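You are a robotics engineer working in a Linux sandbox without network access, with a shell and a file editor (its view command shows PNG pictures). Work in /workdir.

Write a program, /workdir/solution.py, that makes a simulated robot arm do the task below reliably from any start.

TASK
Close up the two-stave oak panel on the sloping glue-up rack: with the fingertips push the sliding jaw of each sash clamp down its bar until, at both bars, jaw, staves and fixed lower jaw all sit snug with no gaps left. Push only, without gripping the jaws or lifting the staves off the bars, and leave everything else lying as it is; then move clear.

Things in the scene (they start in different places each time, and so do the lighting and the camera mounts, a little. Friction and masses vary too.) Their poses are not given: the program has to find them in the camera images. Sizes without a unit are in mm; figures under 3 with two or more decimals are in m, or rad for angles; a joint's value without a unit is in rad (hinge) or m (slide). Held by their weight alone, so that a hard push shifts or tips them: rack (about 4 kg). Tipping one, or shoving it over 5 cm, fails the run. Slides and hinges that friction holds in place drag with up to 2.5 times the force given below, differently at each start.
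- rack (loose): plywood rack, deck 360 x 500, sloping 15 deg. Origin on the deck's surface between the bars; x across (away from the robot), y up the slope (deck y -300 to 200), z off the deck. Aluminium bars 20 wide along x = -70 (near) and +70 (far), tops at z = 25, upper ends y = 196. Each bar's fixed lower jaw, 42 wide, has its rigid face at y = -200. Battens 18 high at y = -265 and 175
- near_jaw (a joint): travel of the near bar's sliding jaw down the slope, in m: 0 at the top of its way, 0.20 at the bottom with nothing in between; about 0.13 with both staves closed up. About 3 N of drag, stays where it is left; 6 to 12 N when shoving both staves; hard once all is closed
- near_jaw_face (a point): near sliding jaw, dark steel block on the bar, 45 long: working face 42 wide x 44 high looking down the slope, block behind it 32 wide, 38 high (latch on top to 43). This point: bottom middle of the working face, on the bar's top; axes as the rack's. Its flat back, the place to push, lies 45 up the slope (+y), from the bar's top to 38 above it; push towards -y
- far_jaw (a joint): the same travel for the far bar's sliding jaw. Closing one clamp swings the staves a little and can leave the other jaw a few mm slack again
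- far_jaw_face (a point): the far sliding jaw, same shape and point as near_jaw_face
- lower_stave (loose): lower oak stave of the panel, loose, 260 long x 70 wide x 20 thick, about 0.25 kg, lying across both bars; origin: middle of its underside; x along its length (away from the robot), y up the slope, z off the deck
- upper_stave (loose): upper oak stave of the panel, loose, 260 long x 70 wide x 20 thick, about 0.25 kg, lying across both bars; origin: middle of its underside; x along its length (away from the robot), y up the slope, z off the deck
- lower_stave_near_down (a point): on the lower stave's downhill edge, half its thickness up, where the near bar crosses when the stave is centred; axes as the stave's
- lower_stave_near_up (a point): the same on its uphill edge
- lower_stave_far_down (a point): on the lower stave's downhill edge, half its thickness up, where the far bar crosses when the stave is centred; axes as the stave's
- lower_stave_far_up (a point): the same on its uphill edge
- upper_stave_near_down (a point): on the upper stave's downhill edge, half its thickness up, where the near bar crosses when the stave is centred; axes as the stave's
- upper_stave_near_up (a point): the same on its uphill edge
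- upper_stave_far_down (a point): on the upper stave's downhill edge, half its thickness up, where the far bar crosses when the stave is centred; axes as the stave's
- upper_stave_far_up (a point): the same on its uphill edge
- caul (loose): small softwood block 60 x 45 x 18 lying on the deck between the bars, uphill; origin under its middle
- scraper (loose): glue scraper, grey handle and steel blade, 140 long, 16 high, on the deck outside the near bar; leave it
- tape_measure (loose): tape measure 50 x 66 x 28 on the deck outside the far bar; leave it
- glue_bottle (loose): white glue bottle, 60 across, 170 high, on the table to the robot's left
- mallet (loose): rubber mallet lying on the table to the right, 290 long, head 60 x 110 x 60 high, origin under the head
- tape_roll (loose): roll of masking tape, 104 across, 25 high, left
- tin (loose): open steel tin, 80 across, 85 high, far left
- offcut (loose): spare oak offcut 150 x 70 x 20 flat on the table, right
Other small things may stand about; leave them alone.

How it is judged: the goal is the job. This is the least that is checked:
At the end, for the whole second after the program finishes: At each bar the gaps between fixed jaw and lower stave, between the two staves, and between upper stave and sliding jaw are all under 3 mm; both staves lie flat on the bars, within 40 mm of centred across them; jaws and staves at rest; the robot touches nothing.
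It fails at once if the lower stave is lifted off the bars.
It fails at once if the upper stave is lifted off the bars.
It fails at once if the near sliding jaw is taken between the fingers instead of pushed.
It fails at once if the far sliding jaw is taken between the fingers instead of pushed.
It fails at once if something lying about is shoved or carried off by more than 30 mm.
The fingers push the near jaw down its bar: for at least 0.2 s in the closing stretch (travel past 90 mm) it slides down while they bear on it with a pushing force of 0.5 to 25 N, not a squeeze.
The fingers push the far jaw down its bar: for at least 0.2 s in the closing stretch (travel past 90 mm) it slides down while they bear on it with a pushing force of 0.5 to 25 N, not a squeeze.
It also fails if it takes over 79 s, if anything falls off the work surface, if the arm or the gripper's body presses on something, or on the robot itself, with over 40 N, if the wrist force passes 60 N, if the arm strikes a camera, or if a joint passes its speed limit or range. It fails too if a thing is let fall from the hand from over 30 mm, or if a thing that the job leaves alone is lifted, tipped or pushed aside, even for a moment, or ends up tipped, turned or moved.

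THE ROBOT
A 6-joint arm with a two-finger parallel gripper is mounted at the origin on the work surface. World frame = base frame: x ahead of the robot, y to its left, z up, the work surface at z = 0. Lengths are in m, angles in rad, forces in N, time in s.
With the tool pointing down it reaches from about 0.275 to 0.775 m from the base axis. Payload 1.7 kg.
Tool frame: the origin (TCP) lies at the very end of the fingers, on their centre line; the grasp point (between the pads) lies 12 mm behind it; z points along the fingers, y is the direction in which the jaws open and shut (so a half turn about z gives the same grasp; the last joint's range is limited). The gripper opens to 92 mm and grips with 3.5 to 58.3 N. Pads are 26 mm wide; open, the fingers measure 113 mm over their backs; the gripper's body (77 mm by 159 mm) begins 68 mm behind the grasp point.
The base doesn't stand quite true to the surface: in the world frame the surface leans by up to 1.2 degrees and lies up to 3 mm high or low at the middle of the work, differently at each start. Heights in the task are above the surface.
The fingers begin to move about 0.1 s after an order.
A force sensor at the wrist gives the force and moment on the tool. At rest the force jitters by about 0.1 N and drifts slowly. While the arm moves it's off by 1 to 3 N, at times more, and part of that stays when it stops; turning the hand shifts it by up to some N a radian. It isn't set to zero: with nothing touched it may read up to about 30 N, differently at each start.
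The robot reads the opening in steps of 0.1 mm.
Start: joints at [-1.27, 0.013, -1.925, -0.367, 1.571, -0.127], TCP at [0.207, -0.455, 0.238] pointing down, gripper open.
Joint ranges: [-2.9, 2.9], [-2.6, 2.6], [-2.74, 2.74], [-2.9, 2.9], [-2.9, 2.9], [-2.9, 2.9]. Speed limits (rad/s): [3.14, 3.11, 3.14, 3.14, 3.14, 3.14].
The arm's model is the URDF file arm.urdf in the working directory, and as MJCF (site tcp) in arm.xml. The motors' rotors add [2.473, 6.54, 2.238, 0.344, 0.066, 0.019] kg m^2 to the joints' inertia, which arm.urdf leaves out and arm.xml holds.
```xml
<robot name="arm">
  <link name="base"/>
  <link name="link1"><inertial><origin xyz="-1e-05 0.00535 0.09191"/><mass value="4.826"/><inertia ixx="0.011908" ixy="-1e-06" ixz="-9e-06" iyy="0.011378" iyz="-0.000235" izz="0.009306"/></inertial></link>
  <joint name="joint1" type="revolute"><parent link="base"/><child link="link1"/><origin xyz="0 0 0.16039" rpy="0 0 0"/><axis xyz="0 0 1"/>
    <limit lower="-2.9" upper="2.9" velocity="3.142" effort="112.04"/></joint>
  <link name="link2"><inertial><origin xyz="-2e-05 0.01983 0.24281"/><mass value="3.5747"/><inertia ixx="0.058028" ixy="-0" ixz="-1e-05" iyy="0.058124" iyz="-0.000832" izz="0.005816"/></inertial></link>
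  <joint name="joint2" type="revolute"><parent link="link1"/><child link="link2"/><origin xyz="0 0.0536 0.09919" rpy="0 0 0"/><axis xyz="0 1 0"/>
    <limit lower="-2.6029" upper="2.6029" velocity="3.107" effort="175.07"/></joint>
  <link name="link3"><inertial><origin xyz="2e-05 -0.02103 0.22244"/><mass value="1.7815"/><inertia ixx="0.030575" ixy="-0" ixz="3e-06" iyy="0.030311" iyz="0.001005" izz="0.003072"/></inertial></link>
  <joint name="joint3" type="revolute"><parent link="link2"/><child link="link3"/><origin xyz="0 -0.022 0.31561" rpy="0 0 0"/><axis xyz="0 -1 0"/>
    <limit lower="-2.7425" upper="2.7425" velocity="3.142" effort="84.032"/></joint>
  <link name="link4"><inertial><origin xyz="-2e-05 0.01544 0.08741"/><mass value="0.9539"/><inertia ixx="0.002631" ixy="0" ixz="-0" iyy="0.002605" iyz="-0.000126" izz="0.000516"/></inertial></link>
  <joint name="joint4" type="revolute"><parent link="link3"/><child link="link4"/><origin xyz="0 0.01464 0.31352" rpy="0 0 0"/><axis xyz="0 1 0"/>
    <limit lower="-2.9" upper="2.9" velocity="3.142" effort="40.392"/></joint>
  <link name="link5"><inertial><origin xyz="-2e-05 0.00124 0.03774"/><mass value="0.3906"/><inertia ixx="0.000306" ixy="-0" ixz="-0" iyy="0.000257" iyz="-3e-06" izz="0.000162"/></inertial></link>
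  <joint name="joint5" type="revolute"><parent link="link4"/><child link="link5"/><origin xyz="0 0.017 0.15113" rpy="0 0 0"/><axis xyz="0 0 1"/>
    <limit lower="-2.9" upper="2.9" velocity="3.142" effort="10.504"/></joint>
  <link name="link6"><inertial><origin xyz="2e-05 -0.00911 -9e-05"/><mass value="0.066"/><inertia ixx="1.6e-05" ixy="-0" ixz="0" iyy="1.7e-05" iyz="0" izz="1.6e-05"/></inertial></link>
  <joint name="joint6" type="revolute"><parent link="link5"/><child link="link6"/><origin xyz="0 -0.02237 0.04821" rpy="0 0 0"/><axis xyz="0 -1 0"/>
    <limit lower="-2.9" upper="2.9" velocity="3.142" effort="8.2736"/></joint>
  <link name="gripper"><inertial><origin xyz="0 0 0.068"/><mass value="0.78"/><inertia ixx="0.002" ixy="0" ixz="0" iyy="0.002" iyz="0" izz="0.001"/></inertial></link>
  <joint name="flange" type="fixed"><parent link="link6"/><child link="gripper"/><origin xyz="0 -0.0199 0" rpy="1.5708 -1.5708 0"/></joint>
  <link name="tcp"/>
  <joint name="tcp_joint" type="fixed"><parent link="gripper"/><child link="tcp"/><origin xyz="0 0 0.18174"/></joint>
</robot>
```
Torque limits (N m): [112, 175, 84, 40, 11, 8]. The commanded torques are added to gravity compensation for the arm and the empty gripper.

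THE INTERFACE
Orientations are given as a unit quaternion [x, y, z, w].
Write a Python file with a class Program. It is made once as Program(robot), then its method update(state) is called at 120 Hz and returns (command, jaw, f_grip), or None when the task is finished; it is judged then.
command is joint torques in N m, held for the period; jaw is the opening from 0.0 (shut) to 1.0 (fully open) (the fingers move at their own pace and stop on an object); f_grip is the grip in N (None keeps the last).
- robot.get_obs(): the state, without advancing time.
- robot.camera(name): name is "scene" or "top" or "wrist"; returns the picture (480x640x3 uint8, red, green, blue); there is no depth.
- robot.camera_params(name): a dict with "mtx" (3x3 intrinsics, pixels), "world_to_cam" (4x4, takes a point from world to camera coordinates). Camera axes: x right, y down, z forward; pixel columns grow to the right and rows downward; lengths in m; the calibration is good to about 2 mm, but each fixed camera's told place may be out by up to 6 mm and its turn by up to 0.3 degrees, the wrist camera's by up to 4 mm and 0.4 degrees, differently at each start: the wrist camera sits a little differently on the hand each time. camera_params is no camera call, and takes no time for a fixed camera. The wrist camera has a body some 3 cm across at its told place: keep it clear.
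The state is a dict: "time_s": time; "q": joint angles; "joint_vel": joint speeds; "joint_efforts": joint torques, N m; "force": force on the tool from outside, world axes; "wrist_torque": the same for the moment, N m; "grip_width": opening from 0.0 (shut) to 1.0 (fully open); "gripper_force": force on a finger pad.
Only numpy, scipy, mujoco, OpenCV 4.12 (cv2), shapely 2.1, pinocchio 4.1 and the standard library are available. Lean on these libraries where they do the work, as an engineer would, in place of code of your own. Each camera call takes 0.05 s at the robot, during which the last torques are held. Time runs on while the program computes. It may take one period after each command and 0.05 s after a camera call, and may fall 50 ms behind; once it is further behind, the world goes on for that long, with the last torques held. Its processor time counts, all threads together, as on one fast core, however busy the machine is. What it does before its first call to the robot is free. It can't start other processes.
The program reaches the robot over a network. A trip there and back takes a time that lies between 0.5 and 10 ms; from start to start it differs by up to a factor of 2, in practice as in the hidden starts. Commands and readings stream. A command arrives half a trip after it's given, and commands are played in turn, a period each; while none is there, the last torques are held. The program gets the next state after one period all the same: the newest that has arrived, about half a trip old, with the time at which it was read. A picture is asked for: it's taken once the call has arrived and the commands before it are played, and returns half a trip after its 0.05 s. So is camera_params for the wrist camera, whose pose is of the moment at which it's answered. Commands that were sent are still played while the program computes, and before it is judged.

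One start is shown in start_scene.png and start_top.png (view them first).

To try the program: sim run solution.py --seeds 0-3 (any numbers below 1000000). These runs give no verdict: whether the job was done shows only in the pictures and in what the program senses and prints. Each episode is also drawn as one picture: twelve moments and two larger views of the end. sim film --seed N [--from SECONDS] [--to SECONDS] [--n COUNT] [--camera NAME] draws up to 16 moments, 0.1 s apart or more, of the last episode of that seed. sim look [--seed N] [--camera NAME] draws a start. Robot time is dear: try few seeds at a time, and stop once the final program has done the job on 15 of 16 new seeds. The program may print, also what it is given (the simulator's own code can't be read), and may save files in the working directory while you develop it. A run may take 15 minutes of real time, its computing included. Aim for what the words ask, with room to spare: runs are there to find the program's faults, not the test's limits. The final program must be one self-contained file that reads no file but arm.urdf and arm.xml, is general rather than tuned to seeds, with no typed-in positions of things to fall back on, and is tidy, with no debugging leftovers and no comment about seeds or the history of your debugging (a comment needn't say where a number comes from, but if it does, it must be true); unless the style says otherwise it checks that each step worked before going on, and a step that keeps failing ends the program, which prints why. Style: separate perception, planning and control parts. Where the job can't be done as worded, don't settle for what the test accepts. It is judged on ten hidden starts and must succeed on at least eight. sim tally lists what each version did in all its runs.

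View /workdir/start_scene.png

View /workdir/start_top.png

```bash
cd /workdir; ls -la; cat arm.xml; sim --help; nproc
```

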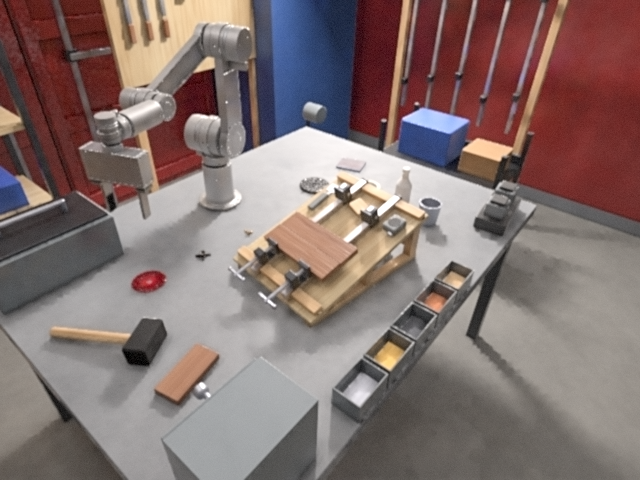

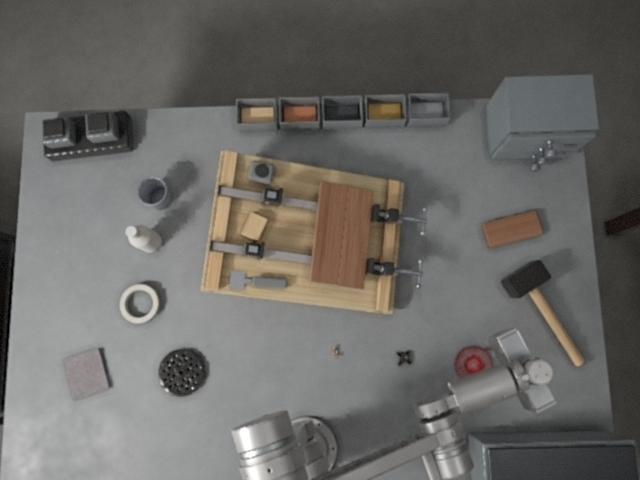

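```text
total 828
drwxr-xr-x  3 agent agent   4096 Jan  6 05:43 .
drwxr-xr-x 23 root  root    4096 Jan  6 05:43 ..
-rw-r--r--  1 agent agent   3044 Jan  1  1970 arm.urdf
-rw-r--r--  1 agent agent   2080 Jan  1  1970 arm.xml
drwxr-xr-x  2 agent agent   4096 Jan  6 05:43 pics
-rw-r--r--  1 agent agent 453194 Jan  1  1970 start_scene.png
-rw-r--r--  1 agent agent 371671 Jan  1  1970 start_top.png
<mujoco model="arm">
  <compiler angle="radian" eulerseq="XYZ"/>
  <worldbody>
    <body name="link1" pos="0 0 0.16039" euler="0 0 0">
      <joint name="joint1" axis="0 0 1" range="-2.9 2.9" armature="2.47"/>
      <inertial pos="-1e-05 0.00535 0.09191" mass="4.826" fullinertia="0.011908 0.011378 0.009306 -1e-06 -9e-06 -0.000235"/>
      <body name="link2" pos="0 0.0536 0.09919" euler="0 0 0">
        <joint name="joint2" axis="0 1 0" range="-2.6029 2.6029" armature="6.54"/>
        <inertial pos="-2e-05 0.01983 0.24281" mass="3.5747" fullinertia="0.058028 0.058124 0.005816 -0 -1e-05 -0.000832"/>
        <body name="link3" pos="0 -0.022 0.31561" euler="0 0 0">
          <joint name="joint3" axis="0 -1 0" range="-2.7425 2.7425" armature="2.24"/>
          <inertial pos="2e-05 -0.02103 0.22244" mass="1.7815" fullinertia="0.030575 0.030311 0.003072 -0 3e-06 0.001005"/>
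          <body name="link4" pos="0 0.01464 0.31352" euler="0 0 0">
            <joint name="joint4" axis="0 1 0" range="-2.9 2.9" armature="0.344"/>
            <inertial pos="-2e-05 0.01544 0.08741" mass="0.9539" fullinertia="0.002631 0.002605 0.000516 0 -0 -0.000126"/>
            <body name="link5" pos="0 0.017 0.15113" euler="0 0 0">
              <joint name="joint5" axis="0 0 1" range="-2.9 2.9" armature="0.0664"/>
              <inertial pos="-2e-05 0.00124 0.03774" mass="0.3906" fullinertia="0.000306 0.000257 0.000162 -0 -0 -3e-06"/>
              <body name="link6" pos="0 -0.02237 0.04821" euler="0 0 0">
                <joint name="joint6" axis="0 -1 0" range="-2.9 2.9" armature="0.0193"/>
                <inertial pos="2e-05 -0.00911 -9e-05" mass="0.066" fullinertia="1.6e-05 1.7e-05 1.6e-05 -0 0 0"/>
                <body name="gripper" pos="0 -0.0199 0" euler="1.5708 -1.5708 0">
                  <inertial pos="0 0 0.068" mass="0.78" diaginertia="0.002 0.002 0.001"/>
                  <site name="tcp" pos="0 0 0.18174"/>
                </body>
              </body>
            </body>
          </body>
        </body>
      </body>
    </body>
  </worldbody>
</mujoco>usage: sim [-h] {run,look,film,tally} ...

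positional arguments:
  {run,look,film,tally}

options:
  -h, --help            show this help message and exit
4
```

```bash
cd /workdir; sim run --help; sim look --help; sim film --help; for s in 1 2 3 4 5 6; do sim look --seed $s --camera top; done; sim look --seed 1 --camera wrist; ls pics
```

```text
usage: sim run [-h] [--seeds SEEDS] [--film] program

positional arguments:
  program

options:
  -h, --help     show this help message and exit
  --seeds SEEDS
  --film
usage: sim look [-h] [--seed SEED] [--camera CAMERA]

options:
  -h, --help       show this help message and exit
  --seed SEED
  --camera CAMERA
usage: sim film [-h] [--seed SEED] [--from START] [--to STOP] [--n N]
                [--camera CAMERA]

options:
  -h, --help       show this help message and exit
  --seed SEED
  --from START
  --to STOP
  --n N
  --camera CAMERA
picture: /workdir/pics/look_1.png
picture: /workdir/pics/look_2.png
picture: /workdir/pics/look_3.png
picture: /workdir/pics/look_4.png
picture: /workdir/pics/look_5.png
picture: /workdir/pics/look_6.png
picture: /workdir/pics/look_7.png
look_1.png
look_2.png
look_3.png
look_4.png
look_5.png
look_6.png
look_7.png
```

```bash
cd /workdir; python3 -c "
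import cv2,numpy as np
I=[cv2.imread(f'pics/look_{i}.png') for i in range(1,8)]
print([i.shape for i in I])
cv2.imwrite('m.png',np.vstack([np.hstack(I[0:3]),np.hstack(I[3:6])]))"
```

View /workdir/m.png

View /workdir/pics/look_7.png

```text
[(480, 640, 3), (480, 640, 3), (480, 640, 3), (480, 640, 3), (480, 640, 3), (480, 640, 3), (480, 640, 3)]
```

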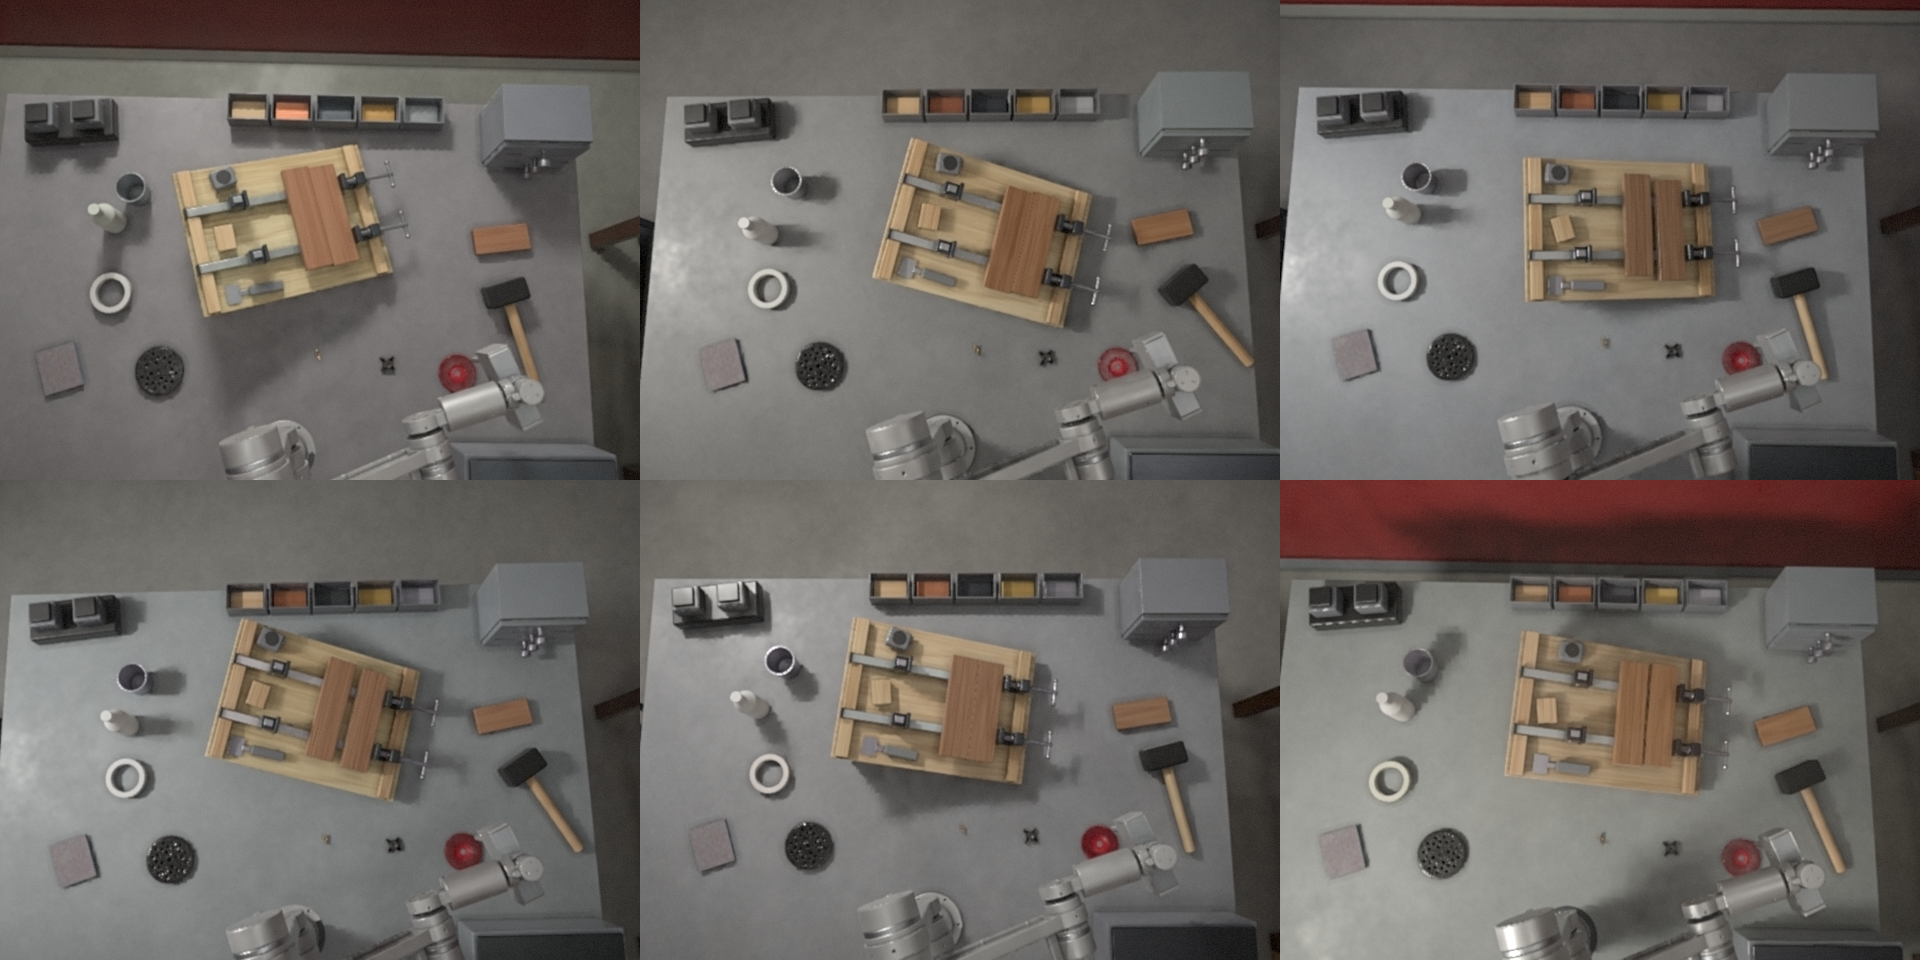

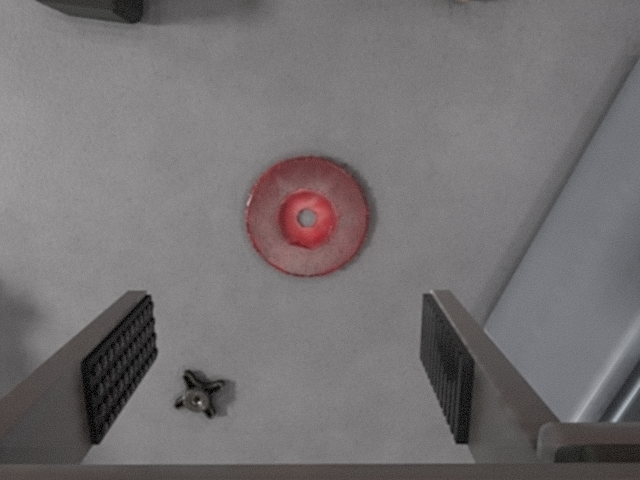

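```bash
cd /workdir; mkdir -p d; cat > p0.py <<'E'
import numpy as np, pickle, time
class Program:
    def __init__(s, r): s.r=r
    def update(s, st):
        np.set_printoptions(precision=4,suppress=True)
        print(st)
        out={'st':st}
        for n in ('top','scene','wrist'):
            out[n]=(s.r.camera(n),s.r.camera_params(n)); print(n,out[n][1], np.linalg.inv(out[n][1]['world_to_cam']))
        pickle.dump(out,open('d/p0_%d.pkl'%time.time_ns(),'wb'))
        return None
E
sim run p0.py --seeds 1; ls d pics
```

```text
seed 1: ran (1.45 s)
  peaks (forces smoothed over 0.04 s; joint_speed as a share of its limit): {'wrist_N': 0.02, 'joint_speed': 0.0}
  printed:
    {'time_s': 0.0, 'q': array([-1.2698,  0.0133, -1.926 , -0.3672,  1.5708, -0.1268]), 'joint_vel': array([-0.0001,  0.0001, -0.0006, -0.    ,  0.0008,  0.0006]), 'joint_efforts': array([  0.2499, -13.2444,  13.1548,  -3.2017,   0.0521,   0.041 ]), 'force': array([  2.1659, -13.8356,  -6.2723]), 'wrist_torque': array([0.0431, 0.0102, 0.0084]), 'gripper_force': 0.0, 'grip_width': 0.9998042201435718}
    top {'mtx': array([[583.2944,   0.    , 322.6701],
           [  0.    , 583.2944, 234.2659],
           [  0.    ,   0.    ,   1.    ]]), 'world_to_cam': array([[ 0.0145, -0.9997,  0.0212, -0.0908],
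           [-0.9876, -0.0176, -0.1558,  0.5525],
           [ 0.1561, -0.0187, -0.9876,  1.4891],
           [ 0.    ,  0.    ,  0.    ,  1.    ]])} [[ 0.0145 -0.9876  0.1561  0.3146]
     [-0.9997 -0.0176 -0.0187 -0.0532]
     [ 0.0212 -0.1558 -0.9876  1.5585]
     [ 0.      0.      0.      1.    ]]
    scene {'mtx': array([[431.8426,   0.    , 316.6415],
           [  0.    , 431.8426, 239.2496],
           [  0.    ,   0.    ,   1.    ]]), 'world_to_cam': array([[ 0.7951,  0.6057, -0.0294, -0.3902],
           [ 0.3432, -0.4894, -0.8017, -0.152 ],
           [-0.5   ,  0.6274, -0.597 ,  1.6716],
           [ 0.    ,  0.    ,  0.    ,  1.    ]])} [[ 0.7951  0.3432 -0.5     1.1982]
     [ 0.6057 -0.4894  0.6274 -0.8868]
     [-0.0294 -0.8017 -0.597   0.8647]
     [ 0.      0.      0.      1.    ]]
    wrist {'mtx': array([[495.9294,   0.    , 317.9878],
           [  0.    , 495.9294, 241.9241],
           [  0.    ,   0.    ,   1.    ]]), 'world_to_cam': array([[-0.91  , -0.4146, -0.0001, -0.0078],
           [-0.4015,  0.8813,  0.2494,  0.4516],
           [-0.1033,  0.227 , -0.9684,  0.5282],
           [ 0.    ,  0.    ,  0.    ,  1.    ]])} [[-0.91   -0.4015 -0.1033  0.2288]
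     [-0.4146  0.8813  0.227  -0.5211]
     [-0.0001  0.2494 -0.9684  0.3989]
     [ 0.      0.      0.      1.    ]]
1 run
d:
p0_1799214227107582098.pkl

pics:
look_1.png
look_2.png
look_3.png
look_4.png
look_5.png
look_6.png
look_7.png
```

```bash
cd /workdir; cat > a.py <<'E'
import pickle,glob,numpy as np,mujoco,cv2
np.set_printoptions(precision=4,suppress=True)
o=pickle.load(open(glob.glob('d/p0*')[0],'rb'))
m=mujoco.MjModel.from_xml_path('arm.xml');d=mujoco.MjData(m);d.qpos[:]=o['st']['q'];mujoco.mj_forward(m,d)
T=np.eye(4);T[:3,:3]=d.site_xmat[0].reshape(3,3);T[:3,3]=d.site_xpos[0];print(T)
print(np.linalg.inv(o['wrist'][1]['world_to_cam']@T))
cv2.imwrite('m.png',np.hstack([cv2.resize(o['top'][0][120:340,150:430,::-1],None,fx=4,fy=4,interpolation=cv2.INTER_CUBIC),cv2.resize(o['scene'][0][130:350,200:440,::-1],None,fx=4,fy=4,interpolation=cv2.INTER_CUBIC)]))
E
python3 a.py
```

View /workdir/m.png

```text
[[ 0.4149 -0.9099 -0.0004  0.2074]
 [-0.9099 -0.4149  0.0012 -0.4547]
 [-0.0013 -0.0002 -1.      0.238 ]
 [ 0.      0.      0.      1.    ]]
[[-0.0003 -0.9687 -0.2481  0.0691]
 [ 1.     -0.0003 -0.      0.008 ]
 [-0.0001 -0.2481  0.9687 -0.1611]
 [ 0.      0.      0.      1.    ]]
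```

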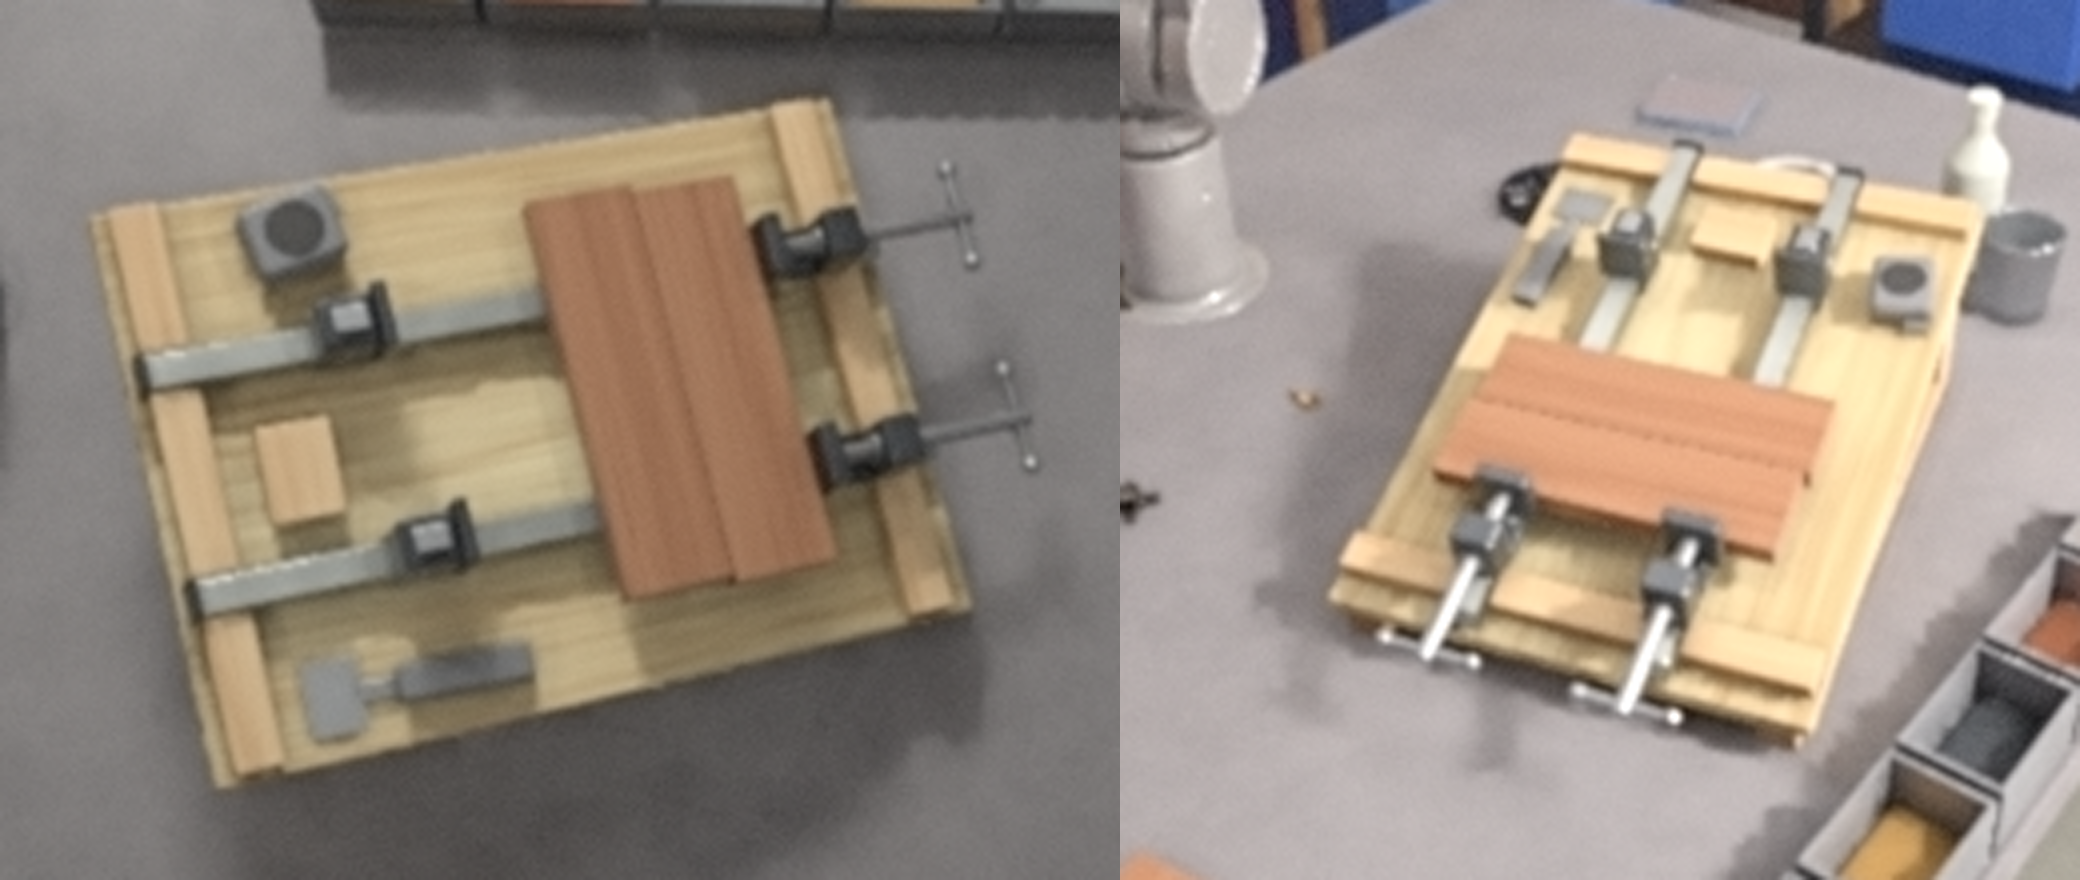

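```bash
cd /workdir; cat > ctl.py <<'E'
class Arm:
    """Kinematics and dynamics of the arm (gravity is compensated by the robot)."""

    def __init__(self):
        self.model = mujoco.MjModel.from_xml_path("arm.xml")
        self.model.opt.gravity[:] = 0.0
        self.data = mujoco.MjData(self.model)

    def tcp(self, q):
        """Position and rotation of the tool."""
        self.data.qpos[:] = q
        mujoco.mj_kinematics(self.model, self.data)
        return self.data.site_xpos[0].copy(), self.data.site_xmat[0].reshape(3, 3).copy()

    def jacobian(self, q):
        self.tcp(q)
        mujoco.mj_comPos(self.model, self.data)
        jac = np.zeros((6, 6))
        mujoco.mj_jacSite(self.model, self.data, jac[:3], jac[3:], 0)
        return jac

    def solve(self, pos, rot, q):
        """Joint angles near q that put the tool at the pose."""
        q = q.copy()
        for _ in range(60):
            p, r = self.tcp(q)
            error = np.r_[pos - p, cv2.Rodrigues(rot @ r.T)[0].ravel()]
            if np.abs(error).max() < 2e-5:
                if np.all(np.abs(q) < self.model.jnt_range[:, 1] - 0.1):
                    return q
                break
            jac = self.jacobian(q)
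            step = np.linalg.solve(jac.T @ jac + 1e-6 * np.eye(6), jac.T @ error)
            q += step * min(1.0, 0.3 / np.abs(step).max())
        raise Failure(f"the tool cannot reach {np.round(pos, 3)}")

    def torque(self, q, speed, acceleration):
        self.data.qpos[:] = q
        self.data.qvel[:] = speed
        self.data.qacc[:] = acceleration
        mujoco.mj_inverse(self.model, self.data)
        return self.data.qfrc_inverse.copy()
E
cat > p1.py <<'E'
import numpy as np, pickle, time, mujoco, cv2
class Failure(Exception): pass
DT=1/120
E
cat ctl.py >> p1.py
cat >> p1.py <<'E'
KP=np.array([2200.,4000,1800,450,130,25]); KD=np.array([130.,250,105,20,4.5,0.9]); KI=4*KP
def down(yaw): 
    c,s=np.cos(yaw),np.sin(yaw); return np.array([[c,s,0],[s,-c,0],[0,0,-1.]])
class Program:
    def __init__(s, r):
        s.r=r; s.arm=Arm(); s.g=s.run(); s.I=np.zeros(6); s.log=[]; s.jaw=1.; s.shots=[]
    def update(s, st):
        s.st=st
        try: q,v,a=next(s.g)
        except StopIteration:
            pickle.dump((s.shots,s.log),open('d/p1_%d.pkl'%time.time_ns(),'wb')); return None
        e=q-st['q']; s.I=np.clip(s.I+KI*e*DT,-8,8)
        tau=s.arm.torque(q,v,a)+KP*e+KD*(v-st['joint_vel'])+s.I
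        s.log.append(np.r_[st['time_s'],q,st['q'],tau,st['force'],st['joint_vel']])
        return tau,s.jaw,20.
    def move(s,p,R,T):
        q0=s.q; q1=s.arm.solve(np.array(p),R,q0); n=int(T/DT)
        for i in range(1,n+1):
            u=i/n; d=q1-q0
            yield q0+d*(10*u**3-15*u**4+6*u**5), d*(30*u**2-60*u**3+30*u**4)/T, d*(60*u-180*u**2+120*u**3)/T**2
        s.q=q1
        for i in range(40): yield q1,np.zeros(6),np.zeros(6)
    def shot(s,n):
        im=s.r.camera(n); s.shots.append((n,im,s.r.camera_params(n),s.st['q']))
    def run(s):
        s.q=s.st['q'].copy()
        s.shot('top'); s.shot('scene')
        yield from s.move([.47,0,.40],down(0),2.5); s.shot('wrist')
        s.jaw=0
        yield from s.move([.50,.08,.30],down(0),1.5); s.shot('wrist'); s.shot('scene')
        s.jaw=1
        yield from s.move([.50,-.08,.27],down(0),1.5); s.shot('wrist')
E
sim run p1.py --seeds 1-4
cat > a.py <<'E'
import pickle,glob,numpy as np,cv2
np.set_printoptions(precision=4,suppress=True,linewidth=150)
rows=[]
for f in sorted(glob.glob('d/p1*')):
    S,L=pickle.load(open(f,'rb'));L=np.array(L)
    rows.append(np.hstack([s[1][:,:,::-1] for s in S if s[0]=='wrist']))
    print(np.abs(L[:,1:7]-L[:,7:13]).max(0),(L[:,1:7]-L[:,7:13])[335],L[330:340,13:19].std(0), L[150,13:19])
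cv2.imwrite('m.png',np.vstack(rows))
E
python3 a.py
```

View /workdir/m.png

```text
seed 1: ran (8.11 s)
  peaks (forces smoothed over 0.04 s; joint_speed as a share of its limit): {'wrist_N': 0.5, 'joint_speed': 0.27}
seed 2: ran (8.11 s)
  peaks (forces smoothed over 0.04 s; joint_speed as a share of its limit): {'wrist_N': 0.49, 'joint_speed': 0.27}
seed 3: ran (8.11 s)
  peaks (forces smoothed over 0.04 s; joint_speed as a share of its limit): {'wrist_N': 0.48, 'joint_speed': 0.27}
seed 4: ran (8.12 s)
  peaks (forces smoothed over 0.04 s; joint_speed as a share of its limit): {'wrist_N': 0.5, 'joint_speed': 0.27}
seed 1 drawn, picture: /workdir/pics/film_5_1.png
seed 2 drawn, picture: /workdir/pics/film_5_2.png
seed 3 drawn, picture: /workdir/pics/film_5_3.png
seed 4 drawn, picture: /workdir/pics/film_5_4.png
4 run
[0.0038 0.0032 0.0025 0.0047 0.     0.0256] [-0.0002  0.     -0.     -0.0001 -0.     -0.    ] [0.0515 0.0705 0.0419 0.0055 0.0017 0.0004] [ 7.4163 -9.1515  3.1852  1.5439  0.0044 -0.274 ]
[0.0038 0.0033 0.0025 0.0047 0.     0.0256] [-0.0002  0.     -0.0001 -0.0001 -0.     -0.    ] [0.0592 0.1065 0.0305 0.0117 0.0019 0.0004] [ 7.4372 -9.0229  3.2284  1.5474  0.0001 -0.2736]
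[0.0038 0.0032 0.0025 0.0048 0.     0.0256] [-0.0002  0.     -0.0001 -0.0001 -0.     -0.    ] [0.0552 0.1181 0.0302 0.0038 0.0017 0.0004] [ 7.4041 -9.025   3.1646  1.5404 -0.0007 -0.273 ]
[0.0038 0.0033 0.0025 0.0048 0.     0.0256] [-0.0002  0.     -0.     -0.0001 -0.     -0.    ] [0.0637 0.0912 0.0327 0.0099 0.002  0.0005] [ 7.4339 -8.9419  3.162   1.5364 -0.008  -0.2721]
```

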